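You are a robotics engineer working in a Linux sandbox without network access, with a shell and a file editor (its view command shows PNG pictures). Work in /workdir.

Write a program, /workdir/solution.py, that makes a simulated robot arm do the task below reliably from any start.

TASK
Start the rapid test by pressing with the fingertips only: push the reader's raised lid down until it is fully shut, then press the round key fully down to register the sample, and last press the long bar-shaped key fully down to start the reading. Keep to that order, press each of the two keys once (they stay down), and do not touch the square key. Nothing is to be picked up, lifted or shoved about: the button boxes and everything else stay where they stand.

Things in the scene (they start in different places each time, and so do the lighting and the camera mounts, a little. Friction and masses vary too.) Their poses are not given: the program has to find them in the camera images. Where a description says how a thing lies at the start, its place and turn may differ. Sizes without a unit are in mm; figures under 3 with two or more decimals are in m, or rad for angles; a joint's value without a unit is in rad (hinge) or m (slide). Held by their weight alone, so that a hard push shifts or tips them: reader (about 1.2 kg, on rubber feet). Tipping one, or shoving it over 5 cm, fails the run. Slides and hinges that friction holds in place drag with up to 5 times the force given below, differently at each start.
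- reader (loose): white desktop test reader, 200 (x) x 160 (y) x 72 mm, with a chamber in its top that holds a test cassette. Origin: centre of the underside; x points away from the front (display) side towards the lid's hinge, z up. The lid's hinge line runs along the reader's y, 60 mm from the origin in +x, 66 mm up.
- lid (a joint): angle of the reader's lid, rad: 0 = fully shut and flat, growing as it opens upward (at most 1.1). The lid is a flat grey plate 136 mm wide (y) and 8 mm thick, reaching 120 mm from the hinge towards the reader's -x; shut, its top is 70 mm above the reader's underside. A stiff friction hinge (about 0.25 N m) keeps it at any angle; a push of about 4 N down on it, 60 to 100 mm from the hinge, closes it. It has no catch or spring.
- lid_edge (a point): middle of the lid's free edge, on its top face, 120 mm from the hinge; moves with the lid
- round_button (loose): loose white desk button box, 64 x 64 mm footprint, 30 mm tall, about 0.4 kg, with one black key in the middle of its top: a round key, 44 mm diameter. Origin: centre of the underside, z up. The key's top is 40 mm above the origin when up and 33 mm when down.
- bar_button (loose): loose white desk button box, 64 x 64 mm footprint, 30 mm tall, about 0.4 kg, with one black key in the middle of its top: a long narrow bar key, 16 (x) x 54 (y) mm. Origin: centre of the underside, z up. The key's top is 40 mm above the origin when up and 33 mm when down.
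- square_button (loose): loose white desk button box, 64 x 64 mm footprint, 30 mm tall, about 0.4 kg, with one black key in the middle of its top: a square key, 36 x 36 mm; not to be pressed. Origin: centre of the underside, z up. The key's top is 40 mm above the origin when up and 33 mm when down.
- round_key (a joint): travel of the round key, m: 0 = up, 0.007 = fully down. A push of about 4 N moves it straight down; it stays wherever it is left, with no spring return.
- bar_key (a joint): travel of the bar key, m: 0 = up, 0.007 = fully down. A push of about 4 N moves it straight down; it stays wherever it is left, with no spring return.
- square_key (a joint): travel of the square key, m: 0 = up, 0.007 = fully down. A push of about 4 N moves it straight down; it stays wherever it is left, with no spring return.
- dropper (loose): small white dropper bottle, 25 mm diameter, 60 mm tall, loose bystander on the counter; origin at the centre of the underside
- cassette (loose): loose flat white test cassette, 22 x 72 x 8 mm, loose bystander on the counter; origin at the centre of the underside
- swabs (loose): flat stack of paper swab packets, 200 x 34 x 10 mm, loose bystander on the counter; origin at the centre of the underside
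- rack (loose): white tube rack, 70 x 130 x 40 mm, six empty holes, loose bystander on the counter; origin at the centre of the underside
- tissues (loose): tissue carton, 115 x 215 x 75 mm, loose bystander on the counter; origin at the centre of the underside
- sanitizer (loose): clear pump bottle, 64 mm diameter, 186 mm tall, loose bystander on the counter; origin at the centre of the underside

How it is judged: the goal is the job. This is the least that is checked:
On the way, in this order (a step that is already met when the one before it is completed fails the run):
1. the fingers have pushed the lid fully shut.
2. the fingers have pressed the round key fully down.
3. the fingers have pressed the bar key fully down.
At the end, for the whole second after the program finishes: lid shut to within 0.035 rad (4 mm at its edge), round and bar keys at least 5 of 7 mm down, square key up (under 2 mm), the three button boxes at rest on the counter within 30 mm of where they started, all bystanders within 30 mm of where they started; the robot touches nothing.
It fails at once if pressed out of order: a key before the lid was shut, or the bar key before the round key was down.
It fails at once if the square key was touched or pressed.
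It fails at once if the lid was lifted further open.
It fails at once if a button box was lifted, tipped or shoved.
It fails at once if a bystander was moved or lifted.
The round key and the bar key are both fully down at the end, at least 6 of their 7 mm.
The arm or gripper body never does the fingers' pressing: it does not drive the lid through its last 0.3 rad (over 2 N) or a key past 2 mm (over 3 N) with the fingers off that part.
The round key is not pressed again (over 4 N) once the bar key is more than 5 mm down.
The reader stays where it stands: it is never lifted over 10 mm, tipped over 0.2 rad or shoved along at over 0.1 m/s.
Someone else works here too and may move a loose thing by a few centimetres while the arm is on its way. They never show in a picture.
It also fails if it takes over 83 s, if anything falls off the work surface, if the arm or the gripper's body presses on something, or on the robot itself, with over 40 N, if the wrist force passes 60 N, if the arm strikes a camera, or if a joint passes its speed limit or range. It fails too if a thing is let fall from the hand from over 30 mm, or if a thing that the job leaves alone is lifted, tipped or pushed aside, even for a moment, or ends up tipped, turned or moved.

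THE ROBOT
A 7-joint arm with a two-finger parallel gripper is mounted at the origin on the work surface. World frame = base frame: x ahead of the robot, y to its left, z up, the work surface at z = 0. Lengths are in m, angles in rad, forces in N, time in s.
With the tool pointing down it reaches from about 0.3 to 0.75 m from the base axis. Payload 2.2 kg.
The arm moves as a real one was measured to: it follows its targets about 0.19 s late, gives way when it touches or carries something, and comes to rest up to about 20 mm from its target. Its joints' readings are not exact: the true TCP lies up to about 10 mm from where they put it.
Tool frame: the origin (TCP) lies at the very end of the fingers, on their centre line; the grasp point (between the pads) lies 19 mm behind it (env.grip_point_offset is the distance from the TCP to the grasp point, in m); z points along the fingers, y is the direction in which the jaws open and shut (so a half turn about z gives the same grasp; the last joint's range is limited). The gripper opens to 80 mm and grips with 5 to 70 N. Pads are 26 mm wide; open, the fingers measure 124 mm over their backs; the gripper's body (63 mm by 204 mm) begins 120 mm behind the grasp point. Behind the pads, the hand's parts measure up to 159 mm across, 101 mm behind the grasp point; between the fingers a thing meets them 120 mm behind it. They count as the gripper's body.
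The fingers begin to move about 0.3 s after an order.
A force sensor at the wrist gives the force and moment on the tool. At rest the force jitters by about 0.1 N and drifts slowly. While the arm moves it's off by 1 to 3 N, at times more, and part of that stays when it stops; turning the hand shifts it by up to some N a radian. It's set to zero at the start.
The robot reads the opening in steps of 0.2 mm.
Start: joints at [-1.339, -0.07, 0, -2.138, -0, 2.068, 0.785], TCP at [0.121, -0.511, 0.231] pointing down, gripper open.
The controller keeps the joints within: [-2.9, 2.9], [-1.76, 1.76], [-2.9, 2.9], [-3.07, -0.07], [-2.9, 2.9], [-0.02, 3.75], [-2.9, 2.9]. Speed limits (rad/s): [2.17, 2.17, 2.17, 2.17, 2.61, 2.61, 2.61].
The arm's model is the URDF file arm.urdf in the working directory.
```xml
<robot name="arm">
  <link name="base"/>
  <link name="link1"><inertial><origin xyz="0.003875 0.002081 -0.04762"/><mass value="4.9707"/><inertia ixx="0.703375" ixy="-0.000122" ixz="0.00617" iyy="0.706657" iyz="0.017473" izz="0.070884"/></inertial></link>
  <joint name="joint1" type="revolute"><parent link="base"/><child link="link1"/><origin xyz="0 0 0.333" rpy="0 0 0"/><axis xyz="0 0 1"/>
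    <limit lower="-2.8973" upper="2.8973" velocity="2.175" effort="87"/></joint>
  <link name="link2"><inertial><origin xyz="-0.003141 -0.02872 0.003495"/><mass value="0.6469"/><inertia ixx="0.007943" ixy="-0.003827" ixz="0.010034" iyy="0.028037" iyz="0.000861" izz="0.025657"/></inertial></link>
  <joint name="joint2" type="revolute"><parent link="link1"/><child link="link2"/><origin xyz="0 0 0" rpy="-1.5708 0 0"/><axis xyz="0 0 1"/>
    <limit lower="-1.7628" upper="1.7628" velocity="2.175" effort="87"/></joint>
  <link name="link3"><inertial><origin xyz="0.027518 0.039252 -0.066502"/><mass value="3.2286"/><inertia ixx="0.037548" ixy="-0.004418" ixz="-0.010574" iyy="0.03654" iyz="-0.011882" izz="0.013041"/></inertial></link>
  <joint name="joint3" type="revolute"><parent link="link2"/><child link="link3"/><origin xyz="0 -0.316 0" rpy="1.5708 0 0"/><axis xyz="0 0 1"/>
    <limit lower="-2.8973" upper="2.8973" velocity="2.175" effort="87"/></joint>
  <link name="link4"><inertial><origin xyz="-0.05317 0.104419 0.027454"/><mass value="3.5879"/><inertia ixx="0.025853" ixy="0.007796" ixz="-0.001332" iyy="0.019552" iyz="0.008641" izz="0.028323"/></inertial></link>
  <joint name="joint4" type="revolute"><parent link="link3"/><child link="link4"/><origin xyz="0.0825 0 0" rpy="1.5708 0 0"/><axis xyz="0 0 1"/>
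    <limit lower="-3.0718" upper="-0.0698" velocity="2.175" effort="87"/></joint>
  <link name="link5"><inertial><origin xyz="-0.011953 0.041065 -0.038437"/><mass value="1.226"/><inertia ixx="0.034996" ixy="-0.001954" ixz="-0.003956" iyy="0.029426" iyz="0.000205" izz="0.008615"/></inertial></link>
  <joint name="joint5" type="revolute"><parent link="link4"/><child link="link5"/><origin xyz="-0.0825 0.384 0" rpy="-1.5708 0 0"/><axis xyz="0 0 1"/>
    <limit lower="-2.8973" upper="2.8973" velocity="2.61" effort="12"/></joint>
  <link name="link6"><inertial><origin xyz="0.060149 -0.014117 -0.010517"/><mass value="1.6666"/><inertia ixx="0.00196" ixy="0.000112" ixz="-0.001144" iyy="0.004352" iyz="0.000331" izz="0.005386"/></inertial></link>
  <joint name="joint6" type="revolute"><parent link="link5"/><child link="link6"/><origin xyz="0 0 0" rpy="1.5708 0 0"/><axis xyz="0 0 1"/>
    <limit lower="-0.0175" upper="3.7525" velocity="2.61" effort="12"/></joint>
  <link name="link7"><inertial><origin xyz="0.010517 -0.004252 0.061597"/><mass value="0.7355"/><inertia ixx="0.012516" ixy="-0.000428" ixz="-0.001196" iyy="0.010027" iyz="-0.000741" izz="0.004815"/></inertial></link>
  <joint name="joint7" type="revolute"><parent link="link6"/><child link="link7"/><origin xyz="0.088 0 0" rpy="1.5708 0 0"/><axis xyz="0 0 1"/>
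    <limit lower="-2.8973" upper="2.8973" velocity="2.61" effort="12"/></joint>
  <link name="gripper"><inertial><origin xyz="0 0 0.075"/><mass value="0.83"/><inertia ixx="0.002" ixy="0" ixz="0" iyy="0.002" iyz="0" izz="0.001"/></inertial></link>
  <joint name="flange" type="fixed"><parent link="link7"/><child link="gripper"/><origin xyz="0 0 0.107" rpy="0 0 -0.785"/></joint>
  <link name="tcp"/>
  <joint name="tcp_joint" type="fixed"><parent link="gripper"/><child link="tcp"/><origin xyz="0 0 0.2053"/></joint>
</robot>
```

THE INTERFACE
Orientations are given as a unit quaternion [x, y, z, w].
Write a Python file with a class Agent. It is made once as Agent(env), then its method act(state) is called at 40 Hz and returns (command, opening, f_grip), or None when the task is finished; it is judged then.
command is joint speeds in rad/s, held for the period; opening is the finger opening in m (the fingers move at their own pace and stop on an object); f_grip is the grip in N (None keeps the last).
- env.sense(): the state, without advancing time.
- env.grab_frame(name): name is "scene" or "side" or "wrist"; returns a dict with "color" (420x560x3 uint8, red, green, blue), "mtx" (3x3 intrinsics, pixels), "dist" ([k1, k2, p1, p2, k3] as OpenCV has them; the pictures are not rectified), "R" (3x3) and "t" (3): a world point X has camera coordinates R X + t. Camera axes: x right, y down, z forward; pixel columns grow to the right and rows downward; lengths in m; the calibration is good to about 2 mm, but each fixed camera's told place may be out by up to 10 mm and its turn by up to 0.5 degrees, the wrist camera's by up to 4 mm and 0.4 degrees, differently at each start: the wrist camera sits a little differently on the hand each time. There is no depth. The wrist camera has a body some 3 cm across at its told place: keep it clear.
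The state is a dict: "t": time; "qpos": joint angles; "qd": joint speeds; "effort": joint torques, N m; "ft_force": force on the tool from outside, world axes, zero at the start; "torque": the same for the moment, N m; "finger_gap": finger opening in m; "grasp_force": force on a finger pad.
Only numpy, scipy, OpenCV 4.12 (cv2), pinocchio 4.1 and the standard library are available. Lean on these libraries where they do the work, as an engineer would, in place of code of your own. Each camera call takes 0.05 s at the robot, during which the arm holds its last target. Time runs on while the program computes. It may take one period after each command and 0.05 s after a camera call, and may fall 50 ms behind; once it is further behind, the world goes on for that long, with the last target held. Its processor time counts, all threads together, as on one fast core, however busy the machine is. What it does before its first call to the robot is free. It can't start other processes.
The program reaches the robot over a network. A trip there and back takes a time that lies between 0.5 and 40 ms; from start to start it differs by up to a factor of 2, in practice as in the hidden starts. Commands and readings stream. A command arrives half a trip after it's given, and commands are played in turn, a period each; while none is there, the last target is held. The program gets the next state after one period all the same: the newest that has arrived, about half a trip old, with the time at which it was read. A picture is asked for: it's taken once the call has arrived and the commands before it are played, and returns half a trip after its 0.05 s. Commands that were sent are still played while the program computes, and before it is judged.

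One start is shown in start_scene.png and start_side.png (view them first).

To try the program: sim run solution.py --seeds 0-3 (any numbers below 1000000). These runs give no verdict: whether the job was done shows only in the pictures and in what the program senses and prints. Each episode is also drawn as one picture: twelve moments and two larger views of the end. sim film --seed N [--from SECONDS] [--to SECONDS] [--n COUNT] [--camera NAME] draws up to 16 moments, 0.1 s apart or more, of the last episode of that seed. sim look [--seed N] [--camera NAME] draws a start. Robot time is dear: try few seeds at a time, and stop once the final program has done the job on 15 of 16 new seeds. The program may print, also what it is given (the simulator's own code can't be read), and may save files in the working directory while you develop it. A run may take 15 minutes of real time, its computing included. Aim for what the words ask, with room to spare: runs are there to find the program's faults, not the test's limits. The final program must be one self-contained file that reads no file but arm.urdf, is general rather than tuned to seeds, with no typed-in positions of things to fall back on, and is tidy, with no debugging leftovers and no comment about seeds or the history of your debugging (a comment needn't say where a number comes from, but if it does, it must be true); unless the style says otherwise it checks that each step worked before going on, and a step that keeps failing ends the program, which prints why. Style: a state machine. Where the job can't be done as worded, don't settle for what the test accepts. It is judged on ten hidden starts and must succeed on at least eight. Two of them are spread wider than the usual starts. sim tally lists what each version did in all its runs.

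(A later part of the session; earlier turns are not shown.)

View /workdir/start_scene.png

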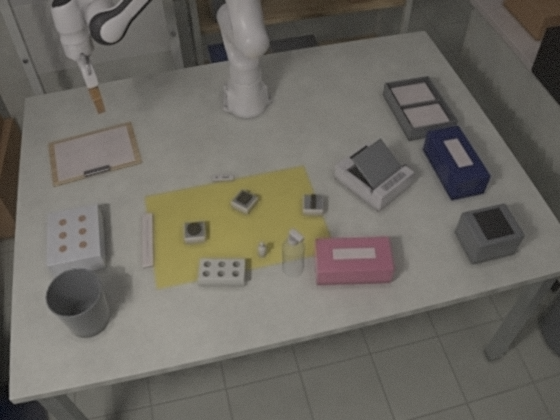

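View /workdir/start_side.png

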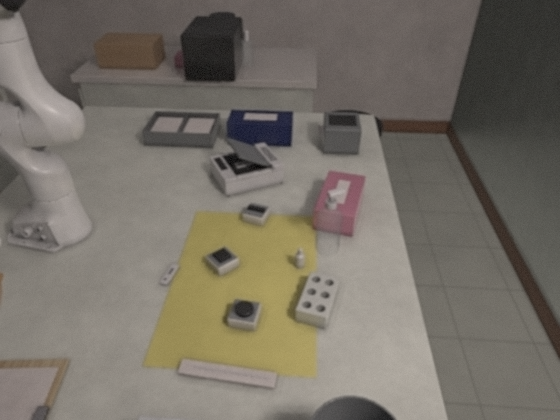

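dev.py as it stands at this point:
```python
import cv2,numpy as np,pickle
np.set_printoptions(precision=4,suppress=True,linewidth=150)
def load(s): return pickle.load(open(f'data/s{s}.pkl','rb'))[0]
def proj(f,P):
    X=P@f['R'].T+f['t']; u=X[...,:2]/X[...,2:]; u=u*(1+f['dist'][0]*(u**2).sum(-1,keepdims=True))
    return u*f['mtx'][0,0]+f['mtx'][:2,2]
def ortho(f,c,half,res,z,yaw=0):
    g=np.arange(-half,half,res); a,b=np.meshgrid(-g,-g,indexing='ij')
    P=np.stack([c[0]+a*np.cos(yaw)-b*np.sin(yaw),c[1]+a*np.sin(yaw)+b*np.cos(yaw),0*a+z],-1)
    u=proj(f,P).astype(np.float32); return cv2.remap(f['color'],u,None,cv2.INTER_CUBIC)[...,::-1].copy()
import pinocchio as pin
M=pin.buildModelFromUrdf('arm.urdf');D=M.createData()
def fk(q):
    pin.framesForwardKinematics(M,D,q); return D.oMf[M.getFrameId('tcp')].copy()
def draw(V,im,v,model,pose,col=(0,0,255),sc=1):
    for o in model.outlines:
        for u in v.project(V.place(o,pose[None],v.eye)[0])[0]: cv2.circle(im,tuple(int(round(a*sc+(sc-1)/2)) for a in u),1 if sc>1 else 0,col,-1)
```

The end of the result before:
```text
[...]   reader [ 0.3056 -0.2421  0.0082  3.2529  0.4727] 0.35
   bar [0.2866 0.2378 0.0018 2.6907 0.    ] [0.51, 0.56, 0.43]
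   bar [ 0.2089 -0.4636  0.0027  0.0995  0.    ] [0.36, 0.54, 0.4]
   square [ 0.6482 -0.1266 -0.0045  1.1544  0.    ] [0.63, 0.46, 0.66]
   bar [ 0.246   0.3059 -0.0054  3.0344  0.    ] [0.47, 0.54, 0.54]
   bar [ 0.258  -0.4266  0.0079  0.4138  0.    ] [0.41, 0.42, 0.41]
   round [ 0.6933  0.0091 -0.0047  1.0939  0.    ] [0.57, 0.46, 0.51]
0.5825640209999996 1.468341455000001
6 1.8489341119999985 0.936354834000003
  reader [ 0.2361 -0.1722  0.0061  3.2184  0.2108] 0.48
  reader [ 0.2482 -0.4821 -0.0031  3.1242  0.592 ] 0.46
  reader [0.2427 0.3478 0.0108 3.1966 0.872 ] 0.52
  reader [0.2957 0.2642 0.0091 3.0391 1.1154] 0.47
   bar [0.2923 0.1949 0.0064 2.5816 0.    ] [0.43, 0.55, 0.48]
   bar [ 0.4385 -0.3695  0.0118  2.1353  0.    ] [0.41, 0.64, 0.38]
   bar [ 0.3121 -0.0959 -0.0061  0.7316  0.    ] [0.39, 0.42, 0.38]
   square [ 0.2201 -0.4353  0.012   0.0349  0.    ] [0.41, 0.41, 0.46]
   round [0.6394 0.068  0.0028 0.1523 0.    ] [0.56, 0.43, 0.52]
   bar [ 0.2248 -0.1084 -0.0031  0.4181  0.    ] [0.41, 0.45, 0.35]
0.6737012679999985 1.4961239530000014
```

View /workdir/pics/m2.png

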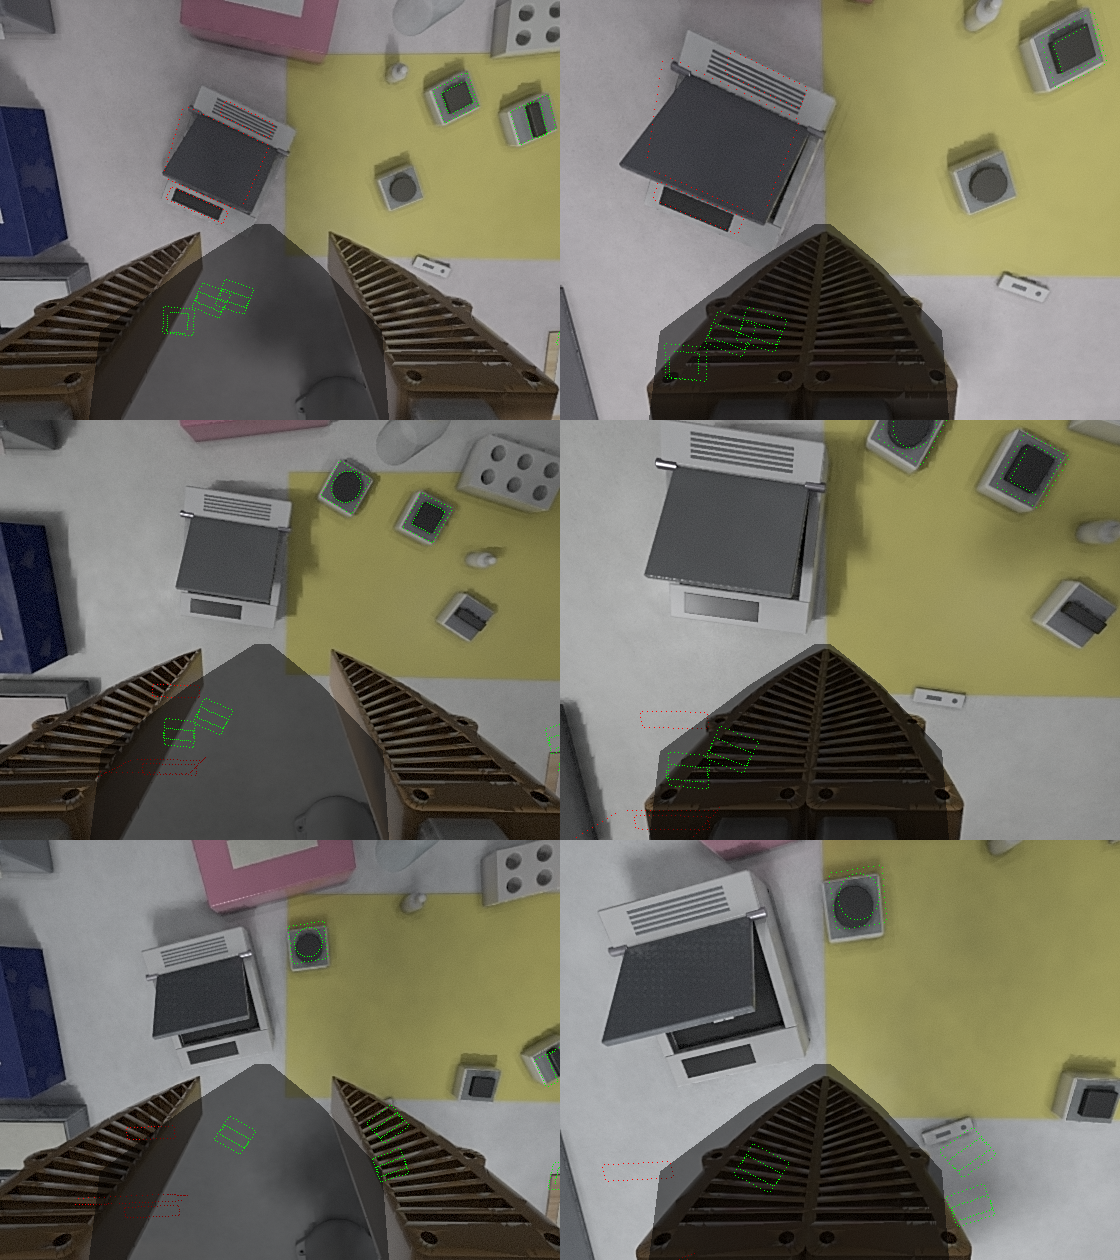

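```bash
cd /workdir; cat > arm.py <<'E'
# ---------------------------------------------------------------- arm

PERIOD = 0.025
ARM_LAG = 0.2           # how late the arm follows its targets
JOINT_SPEED = 1.5


def tool_rotation(yaw, tilt):
    """Fingers down, the camera's side towards `yaw`, fingertips swung that way by `tilt`."""
    return pin.rpy.rpyToMatrix(np.pi, -tilt, yaw)


class Arm:
    """Follows a tool goal (x, y, z, yaw, tilt), trimming away the offset that joint friction leaves."""

    def __init__(self):
        self.model = pin.buildModelFromUrdf("arm.urdf")
        self.data = self.model.createData()
        self.frame = self.model.getFrameId("tcp")
        self.target = None
        self.trim = np.zeros(6)

    def forward(self, q):
        pin.framesForwardKinematics(self.model, self.data, q)
        return self.data.oMf[self.frame].copy()

    def read(self, state):
        self.speed = np.abs(state["qd"]).max()
        self.force = np.array(state["ft_force"])
        tool = self.forward(np.array(state["qpos"]))
        self.position, self.rotation = tool.translation, tool.rotation
        if self.target is None:
            self.target = np.array(state["qpos"])
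            self.goal = np.array([*self.position, np.arctan2(self.rotation[1, 0], self.rotation[0, 0]), 0.0])
            self.expected = self.goal.copy()

    def command(self, trim_gains):
        """Joint speeds for one period towards the goal."""
        self.expected += (self.goal - self.expected) * PERIOD / ARM_LAG
        error = np.r_[np.clip(self.expected[:3] - self.position, -0.005, 0.005),
                      np.clip(pin.log3(tool_rotation(*self.expected[3:]) @ self.rotation.T), -0.02, 0.02)]
        limit = np.repeat([0.025, 0.08], 3)
        self.trim = np.clip(self.trim + trim_gains * error * PERIOD, -limit, limit)

        tool = self.forward(self.target)
        wanted = pin.exp3(self.trim[3:]) @ tool_rotation(*self.goal[3:])
        twist = np.r_[self.goal[:3] + self.trim[:3] - tool.translation, pin.log3(wanted @ tool.rotation.T)]
        jacobian = pin.computeFrameJacobian(self.model, self.data, self.target, self.frame, pin.LOCAL_WORLD_ALIGNED)
        step = np.zeros(7)
        step[2] = -0.05 * self.target[2]    # keeps the elbow upright
        step += jacobian.T @ np.linalg.solve(jacobian @ jacobian.T + 1e-4 * np.eye(6), twist - jacobian @ step)
        step /= max(1.0, np.abs(step).max() / (JOINT_SPEED * PERIOD))
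        step = np.clip(self.target + step, self.model.lowerPositionLimit + 0.05,
                       self.model.upperPositionLimit - 0.05) - self.target
        self.target = self.target + step
        return step / PERIOD
E
(echo "import numpy as np, pinocchio as pin, pickle"; cat arm.py; cat <<'E'
class Agent:
    def __init__(s,env): s.env=env; s.arm=Arm(); s.g=s.run(); s.fr=[]; s.log=[]
    def move(s,goal,speed=.35,wait=20):
        a=s.arm.goal.copy(); goal=np.array(goal); n=int(max(np.linalg.norm((goal-a)[:3])/speed,np.abs(goal-a)[3:].max()/.7,.6)/PERIOD)
        for i in range(1,n+1):
            u=i/n; s.arm.goal=a+(goal-a)*u*u*(3-2*u); yield 3.
        for i in range(wait): yield 3.
    def snap(s,c):
        f=s.env.grab_frame(c); f['name']=c; f['q']=s.st['qpos']; s.fr.append(f)
    def run(s):
        s.snap('scene'); s.snap('side')
        for az,r,z,tilt in [(-.65,.42,.38,.1),(-.35,.56,.41,.26),(-.05,.42,.38,.1),(.15,.56,.41,.26),(.6,.44,.38,.1)]:
            yield from s.move([r*np.cos(az),r*np.sin(az),z,az,tilt]); s.snap('wrist')
        yield from s.move([.55,-.15,.24,0,0],wait=50); s.snap('wrist')
        k=int(abs(s.fr[0]["t"][0])*1e6); pickle.dump((s.fr,s.log),open(f'data/s_{k}.pkl','wb')); print(k)
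    def act(s,st):
        s.st=st; s.arm.read(st); g=next(s.g,None)
        if g is None: return None
        v=s.arm.command(g); s.log.append((st['t'],s.arm.goal.copy(),s.arm.expected.copy(),s.arm.position.copy(),s.arm.trim.copy(),s.arm.speed,s.arm.force))
        return v,0.,20
E
) > probe2.py; sim run probe2.py --seeds 7-12 | tee out.txt; i=7; for k in $(grep -E '^ +[0-9]+$' out.txt); do mv data/s_$k.pkl data/s$i.pkl; i=$((i+1)); done
python3 -c "
from dev import *
fr,log=pickle.load(open('data/s7.pkl','rb'))
for l in log[::6]: print(round(l[0],2),((l[1][:3]-l[3])*1e3).round(1),((l[2][:3]-l[3])*1e3).round(1),(l[4]*1e3).round(0),round(l[5],3),l[6].round(1))
for s in range(7,13):
    w=[f['color'][...,::-1] for f in load(s) if f['name']=='wrist']
    cv2.imwrite(f'pics/w{s}.png',np.vstack([np.hstack(w[:3]),np.hstack(w[3:])]))
"
```

View /workdir/pics/w7.png

```text
seed 7: ran (10.22 s)
  peaks (forces smoothed over 0.04 s; joint_speed as a share of its limit): {'wrist_N': 3.74, 'joint_speed': 0.43}
  printed:
    111225
seed 8: ran (10.27 s)
  peaks (forces smoothed over 0.04 s; joint_speed as a share of its limit): {'wrist_N': 3.72, 'joint_speed': 0.43}
  printed:
    56778
seed 9: ran (10.27 s)
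  peaks (forces smoothed over 0.04 s; joint_speed as a share of its limit): {'wrist_N': 3.72, 'joint_speed': 0.43}
  printed:
    123269
seed 10: ran (10.22 s)
  peaks (forces smoothed over 0.04 s; joint_speed as a share of its limit): {'wrist_N': 3.73, 'joint_speed': 0.43}
  printed:
    80975
seed 11: ran (10.22 s)
  peaks (forces smoothed over 0.04 s; joint_speed as a share of its limit): {'wrist_N': 3.73, 'joint_speed': 0.43}
  printed:
    105310
seed 12: ran (10.27 s)
  peaks (forces smoothed over 0.04 s; joint_speed as a share of its limit): {'wrist_N': 3.72, 'joint_speed': 0.43}
  printed:
    99924
seed 7 drawn, picture: /workdir/pics/film_13_7.png
seed 8 drawn, picture: /workdir/pics/film_13_8.png
seed 9 drawn, picture: /workdir/pics/film_13_9.png
seed 10 drawn, picture: /workdir/pics/film_13_10.png
seed 11 drawn, picture: /workdir/pics/film_13_11.png
seed 12 drawn, picture: /workdir/pics/film_13_12.png
6 run
0.0 [0.4 0.4 0.3] [0.  0.1 0. ] [ 0.  0.  0. -0. -0.  0.] 0.001 [0. 0. 0.]
0.26 [16.5 19.8 11.7] [5.  6.1 3.6] [ 1.  1.  1. -3. -1.  3.] 0.011 [-0.5 -0.1 -0.1]
0.41 [42.9 56.4 34.2] [15.1 23.1 14.5] [ 3.  3.  3. -8. -2. 12.] 0.219 [-1.4 -0.9 -1.1]
0.56 [56.  85.6 50. ] [14.7 36.2 20.8] [  5.   6.   5. -13.  -5.  21.] 0.667 [-1.7 -2.4 -2.5]
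0.71 [50.9 91.5 48.5] [ 2.7 33.8 14.3] [  8.   8.   7. -17. -10.  30.] 0.927 [-1.9 -1.4 -0.5]
0.86 [37.4 75.6 35.2] [-9.8 19.2  1.8] [  6.  10.   9. -17. -14.  39.] 0.84 [-1.1  1.   0.1]
1.01 [22.7 44.9 18.1] [-14.6   0.3  -8.3] [  4.  12.   8.  -9. -15.  43.] 0.627 [-1.3 -0.6  0.8]
1.16 [4.9 6.6 1.5] [-14.7 -16.9 -12.4] [  1.  10.   6.   0. -12.  36.] 0.433 [ 1.1  3.9 -0.5]
1.31 [ -2.9 -10.   -4.9] [-11.7 -20.5 -11.1] [-1.  8.  3.  9. -6. 27.] 0.091 [-1.   2.5  1. ]
1.46 [-0.8 -8.2 -2.4] [ -4.8 -12.9  -5.2] [-3.  5.  1. 18. -2. 18.] 0.129 [-0.5  1.8  0.2]
1.61 [ 2.1 -3.9  1.7] [ 0.4 -6.   0.4] [-4.  3.  0. 24.  2. 11.] 0.135 [-1.9  0.7 -0. ]
1.81 [34.9  8.4 10.2] [10.9 -0.   6.1] [-2.  2.  2. 21.  4. 11.] 0.072 [-2.   0.2 -0. ]
1.96 [92.4 25.6 17.5] [36.1  7.1  8.4] [ 0.  4.  4. 12. -0. 19.] 0.346 [-2.6  1.3 -2.4]
2.11 [108.4  30.1  14.1] [41.5  8.3  3.6] [ 2.  6.  6.  3. -9. 28.] 0.532 [-2.5 -1.1 -0.5]
2.26 [60.4  7.9  3.7] [17.9 -5.9 -3. ] [  5.   6.   6.   2. -13.  31.] 0.672 [-3.8  3.1 -0.2]
2.41 [ 12.2 -14.6  -0.7] [ -6.9 -20.8  -3.7] [ 5.  4.  4.  2. -7. 22.] 0.444 [-0.2  5.4  0.2]
2.56 [ -0.5 -13.8   2.3] [ -9.1 -16.6   0.9] [ 3.  2.  4. -2. -3. 13.] 0.154 [-2.5  1.8  0. ]
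2.71 [-0.1 -6.1  3.1] [-4.  -7.4  2.5] [ 0. -0.  5. -7. -2.  4.] 0.166 [-2.   0.7 -0.1]
2.92 [-11.7  18.6  -2.2] [-3.8  2.5  0.2] [ -1.  -1.   5. -10.  -3.  -4.] 0.108 [-2.9  1.5 -0.2]
3.07 [-48.1  70.8 -12.2] [-20.3  24.7  -4.3] [ -3.   1.   4. -10.   3.   1.] 0.24 [-0.8 -1.5  0.3]
3.22 [-66.9  92.2 -15. ] [-29.9  32.1  -4.5] [-5.  3.  2. -8. 11. 10.] 0.586 [-0.4 -2.   1. ]
3.37 [-47.2  53.7 -11.2] [-20.4  10.3  -3.7] [-8.  5.  0. -4.  9. 19.] 0.712 [-2.3  1.6  2.2]
3.52 [-13.4   1.8  -5.6] [ -1.3 -17.7  -2.2] [-9.  4. -1.  2.  1. 17.] 0.525 [-4.2  4.9  0.3]
3.67 [ 2.7 -8.  -2.2] [  8.1 -16.8  -0.7] [-8.  2. -2. 11. -6.  8.] 0.212 [-4.1  2.9 -0.8]
3.82 [ 8.1 -0.8  0.9] [10.5 -4.7  1.6] [ -5.  -0.  -1.  20. -11.   2.] 0.17 [-3.3  1.6 -0.2]
4.02 [20.2 14.   4.3] [12.9  5.7  2.7] [ -3.   0.  -0.  24. -16.   5.] 0.104 [-2.8  1.1 -0.1]
4.17 [57.8 44.5 13. ] [25.8 18.3  5.8] [ -1.   3.   2.  23. -24.  14.] 0.291 [-5.4 -1.3 -0.2]
4.32 [79.5 60.8 16.9] [33.  24.   6.6] [  1.   5.   4.  21. -29.  23.] 0.532 [-5.2 -0.6  0. ]
4.47 [62.1 42.6  9.7] [24.1 12.7  1.2] [  4.   7.   5.  20. -25.  29.] 0.691 [-2.2  2.  -1.7]
4.62 [23.1  4.9  1. ] [ 5.7 -8.8 -2.8] [  6.   7.   5.  18. -16.  23.] 0.617 [-4.2  3.  -0.6]
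4.77 [ 4.2 -9.3  1.9] [ -3.6 -15.5   0.2] [ 6.  5.  4.  9. -7. 14.] 0.285 [-3.8  3.2 -0.5]
4.92 [-3.3 -7.5  3.1] [ -6.8 -10.2   2.4] [ 3.  2.  5.  0. -2.  5.] 0.109 [-4.2  0.3 -0.3]
5.12 [-11.1   1.5   0. ] [-7.8 -4.1  0.5] [ 1.  0.  6. -6.  2. -4.] 0.118 [-4.   1.3  0. ]
5.27 [-48.7  34.3  -6.4] [-20.    8.3  -1.9] [ -1.   1.   5. -10.   9.  -2.] 0.176 [-2.4 -0.3  0.5]
5.42 [-86.8  64.2 -11.7] [-35.6  19.4  -3.7] [ -3.   3.   4. -14.  15.   7.] 0.49 [-1.6 -1.4  0.2]
5.57 [-93.8  63.7 -13.5] [-35.9  13.4  -4.4] [ -6.   5.   2. -13.  14.  16.] 0.682 [-1.9  1.2 -2.3]
5.72 [-59.6  29.4 -10.4] [-16.4  -8.   -3.6] [-8.  6.  0. -8. 10. 25.] 0.693 [-5.2  0.9 -2.4]
5.87 [-10.9  -8.1  -3.4] [  8.8 -25.1  -0.4] [-8.  4. -1.  1.  5. 21.] 0.461 [-8.1  3.4  0.9]
6.02 [  5.4 -11.8   0.4] [ 14.3 -19.5   1.8] [-6.  1. -0. 10.  4. 12.] 0.147 [-5.9  1.1 -0. ]
6.17 [ 3.6 -3.1  1.5] [ 7.6 -6.6  2.2] [-3. -1.  1. 19.  3.  4.] 0.205 [-4.4  0.6  0. ]
6.38 [ 1.6  0.1 -0.4] [1.9 1.6 1. ] [-2. -1.  1. 22.  0.  4.] 0.131 [-4.4  0.2 -0. ]
6.53 [ 14.2 -26.7 -10.4] [ 5.5 -7.  -3.1] [-0. -2.  1. 21. -4.  4.] 0.11 [-5.   1.4  0.3]
6.67 [ 30.5 -61.9 -22.5] [ 11.6 -21.1  -8. ] [ 2. -5. -1. 15. -9. -3.] 0.359 [-5.6  1.5  1. ]
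6.83 [ 39.3 -83.6 -30.3] [ 11.8 -25.   -9.6] [  4.  -7.  -3.   7. -12. -12.] 0.497 [-5.5  0.3 -0.1]
6.97 [ 42.6 -90.1 -32.9] [  9.6 -19.8  -8.1] [  6.  -9.  -6.   0. -10. -20.] 0.522 [-5.9  0.4  3.6]
7.12 [ 42.9 -87.2 -30.5] [  8.  -12.7  -4.3] [  9. -11.  -8.  -6.  -5. -24.] 0.566 [-5.6  1.7  0.3]
7.28 [ 41.8 -76.6 -22.7] [ 8.7 -6.1  2.1] [ 11. -14.  -8. -12.   1. -22.] 0.817 [-2.1  1.8  2.1]
7.42 [ 34.1 -54.5 -14.8] [6.8 3.7 5.7] [ 13. -14.  -6. -14.   6. -14.] 0.928 [-3.7 -0.6 -1.1]
7.58 [ 18.5 -20.3  -4.8] [ 0.9 17.1  8.3] [ 15. -12.  -4.  -8.   5.  -5.] 0.807 [-2.5  0.3 -0.4]
7.72 [-1.3 10.1  6.5] [-9.3 27.1 12.5] [13. -9. -2.  1.  1.  4.] 0.46 [-1.2 -0.7 -1.9]
7.88 [-10.7  17.2  10.7] [-14.2  24.8  13.4] [11. -7.  1. 10. -3. 13.] 0.176 [-2.2  0.8 -0.1]
8.03 [-13.9  13.4   8.4] [-15.5  16.8   9.6] [ 9. -5.  3. 18. -4. 19.] 0.168 [-2.8  0.9  0.6]
8.18 [-14.4  10.4   5.8] [-15.1  11.9   6.4] [ 6. -3.  5. 25. -2. 19.] 0.14 [-3.5  1.5 -0.6]
8.32 [-12.8   8.9   3.1] [-13.1   9.6   3.4] [ 4. -0.  7. 27.  0. 17.] 0.122 [-3.2  1.2 -0.5]
8.47 [-10.9   7.3   0.4] [-11.    7.6   0.5] [ 2.  2.  8. 28.  2. 14.] 0.107 [-3.3  1.5 -0.2]
8.62 [-9.7  5.2 -1.7] [-9.8  5.3 -1.7] [-0.  4.  7. 27.  3. 10.] 0.094 [-2.9  1.5  0.4]
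8.78 [-9.2  3.  -2.7] [-9.2  3.  -2.7] [-3.  6.  6. 25.  4.  5.] 0.079 [-3.   0.9  0.3]
```

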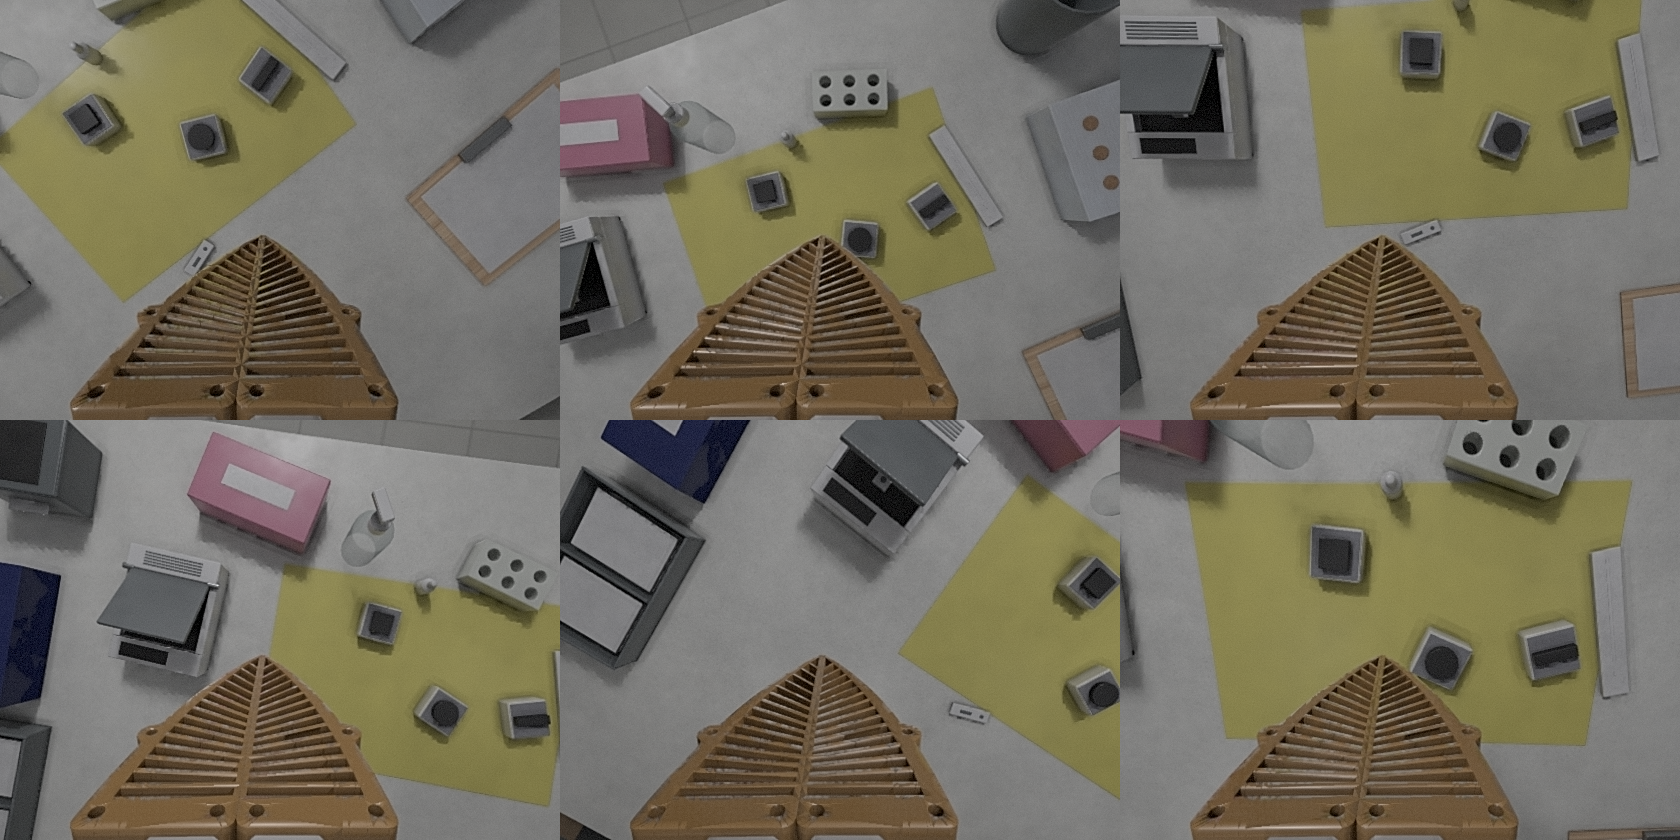

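```bash
cd /workdir; cat > id.py <<'E'
from dev import *
from scipy.optimize import least_squares
log=pickle.load(open('data/s1.pkl','rb'))[1]
t=np.array([l[0]['t'] for l in log]);q=np.array([l[0]['qpos'] for l in log]);qt=np.array([l[1] for l in log]);qd=np.array([l[0]['qd'] for l in log]);ef=np.array([l[0]['effort'] for l in log])
def J(q,off):
    j=pin.computeFrameJacobian(M,D,q,M.getFrameId('gripper'),pin.LOCAL_WORLD_ALIGNED); return j
rest=[i for i in range(1,len(t)-1) if t[i+1]-t[i]>.04 and i>5]+[len(t)-1]
for i in rest:
    j=J(q[i],0); e=qt[i]-q[i]; g=pin.computeGeneralizedGravity(M,D,q[i]).copy()
    print(e.round(3),(ef[i]-g).round(2),[((j.T@np.diag([k]*3+[15]*3)@j+np.diag([40,30,50,25,35,25,10]))@e).round(2) for k in (400,750)])
for s in (1,2,3,4,5,6):
  log=pickle.load(open(f'data/s{s}.pkl','rb'))[1]
  q=np.array([l[0]['qpos'] for l in log]);qt=np.array([l[1] for l in log])
  best=[]
  for a in np.arange(.03,.2,.01):
   for b in np.arange(.03,.12,.01):
    for d in range(0,4):
      x=y=qt[0,0]; o=[]
      for i in range(len(q)):
        x+=(qt[max(i-d,0),0]-x)*.025/a; y+=(x-y)*.025/b; o.append(y)
      best.append((np.std(np.array(o)-q[:,0]),a,b,d))
  print(np.array([min(b for b in best if b[3]==d) for d in range(4)]).ravel())
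E
python3 id.py
```

```text
[ 0.005 -0.005 -0.008  0.013 -0.    -0.027 -0.017] [ 0.08 -2.49 -0.54  1.86 -0.03 -0.65 -0.33] [array([ 0.06, -1.69, -0.55,  1.28, -0.08, -0.75, -0.39]), array([-0.26, -3.17, -0.88,  2.25, -0.14, -0.68, -0.39])]
[ 0.004 -0.005 -0.006  0.013  0.    -0.026  0.009] [-0.18 -2.51 -0.65  1.87  0.02 -0.62  0.31] [array([-0.22, -1.71, -0.67,  1.32, -0.02, -0.7 ,  0.25]), array([-0.4 , -3.2 , -0.86,  2.3 , -0.05, -0.63,  0.25])]
[ 0.003 -0.015 -0.006 -0.018 -0.     0.021 -0.017] [ 0.11 -2.04 -0.33  0.51 -0.04  0.81 -0.33] [array([ 0.11, -1.26, -0.32, -0.06, -0.08,  0.71, -0.4 ]), array([-0.12, -1.73, -0.55,  0.05, -0.12,  0.63, -0.4 ])]
[-0.001 -0.024 -0.004 -0.022  0.     0.02  -0.019] [-0.36 -2.34 -0.55  0.31 -0.12  0.8  -0.33] [array([-0.33, -1.8 , -0.51, -0.17, -0.14,  0.68, -0.4 ]), array([-0.76, -2.45, -0.95, -0.12, -0.19,  0.56, -0.4 ])]
[-0.005  0.006  0.007  0.011  0.     0.007  0.011] [-0.13 -1.01  0.37  1.78  0.08  0.73  0.33] [array([-0.13, -0.37,  0.4 ,  1.27,  0.08,  0.62,  0.26]), array([ 0.05, -0.7 ,  0.58,  1.98,  0.1 ,  0.84,  0.26])]
[-0.006  0.005  0.007  0.009  0.     0.007 -0.015] [ 0.18 -1.    0.74  1.63 -0.07  0.69 -0.34] [array([ 0.19, -0.37,  0.79,  1.12, -0.11,  0.58, -0.4 ]), array([ 0.34, -0.67,  0.94,  1.75, -0.09,  0.77, -0.4 ])]
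[0.0111 0.15   0.11   0.     0.0095 0.13   0.11   1.     0.0084 0.1    0.11   2.     0.0072 0.09   0.1    3.    ]
[0.0116 0.16   0.11   0.     0.0101 0.14   0.11   1.     0.0087 0.11   0.11   2.     0.0076 0.1    0.1    3.    ]
[0.0111 0.15   0.11   0.     0.0095 0.13   0.11   1.     0.0084 0.1    0.11   2.     0.0072 0.09   0.1    3.    ]
[0.0111 0.15   0.11   0.     0.0095 0.13   0.11   1.     0.0084 0.11   0.1    2.     0.0072 0.1    0.09   3.    ]
[0.0111 0.15   0.11   0.     0.0095 0.13   0.11   1.     0.0084 0.11   0.1    2.     0.0072 0.09   0.1    3.    ]
[0.0111 0.15   0.11   0.     0.0095 0.13   0.11   1.     0.0084 0.1    0.11   2.     0.0072 0.1    0.09   3.    ]
```

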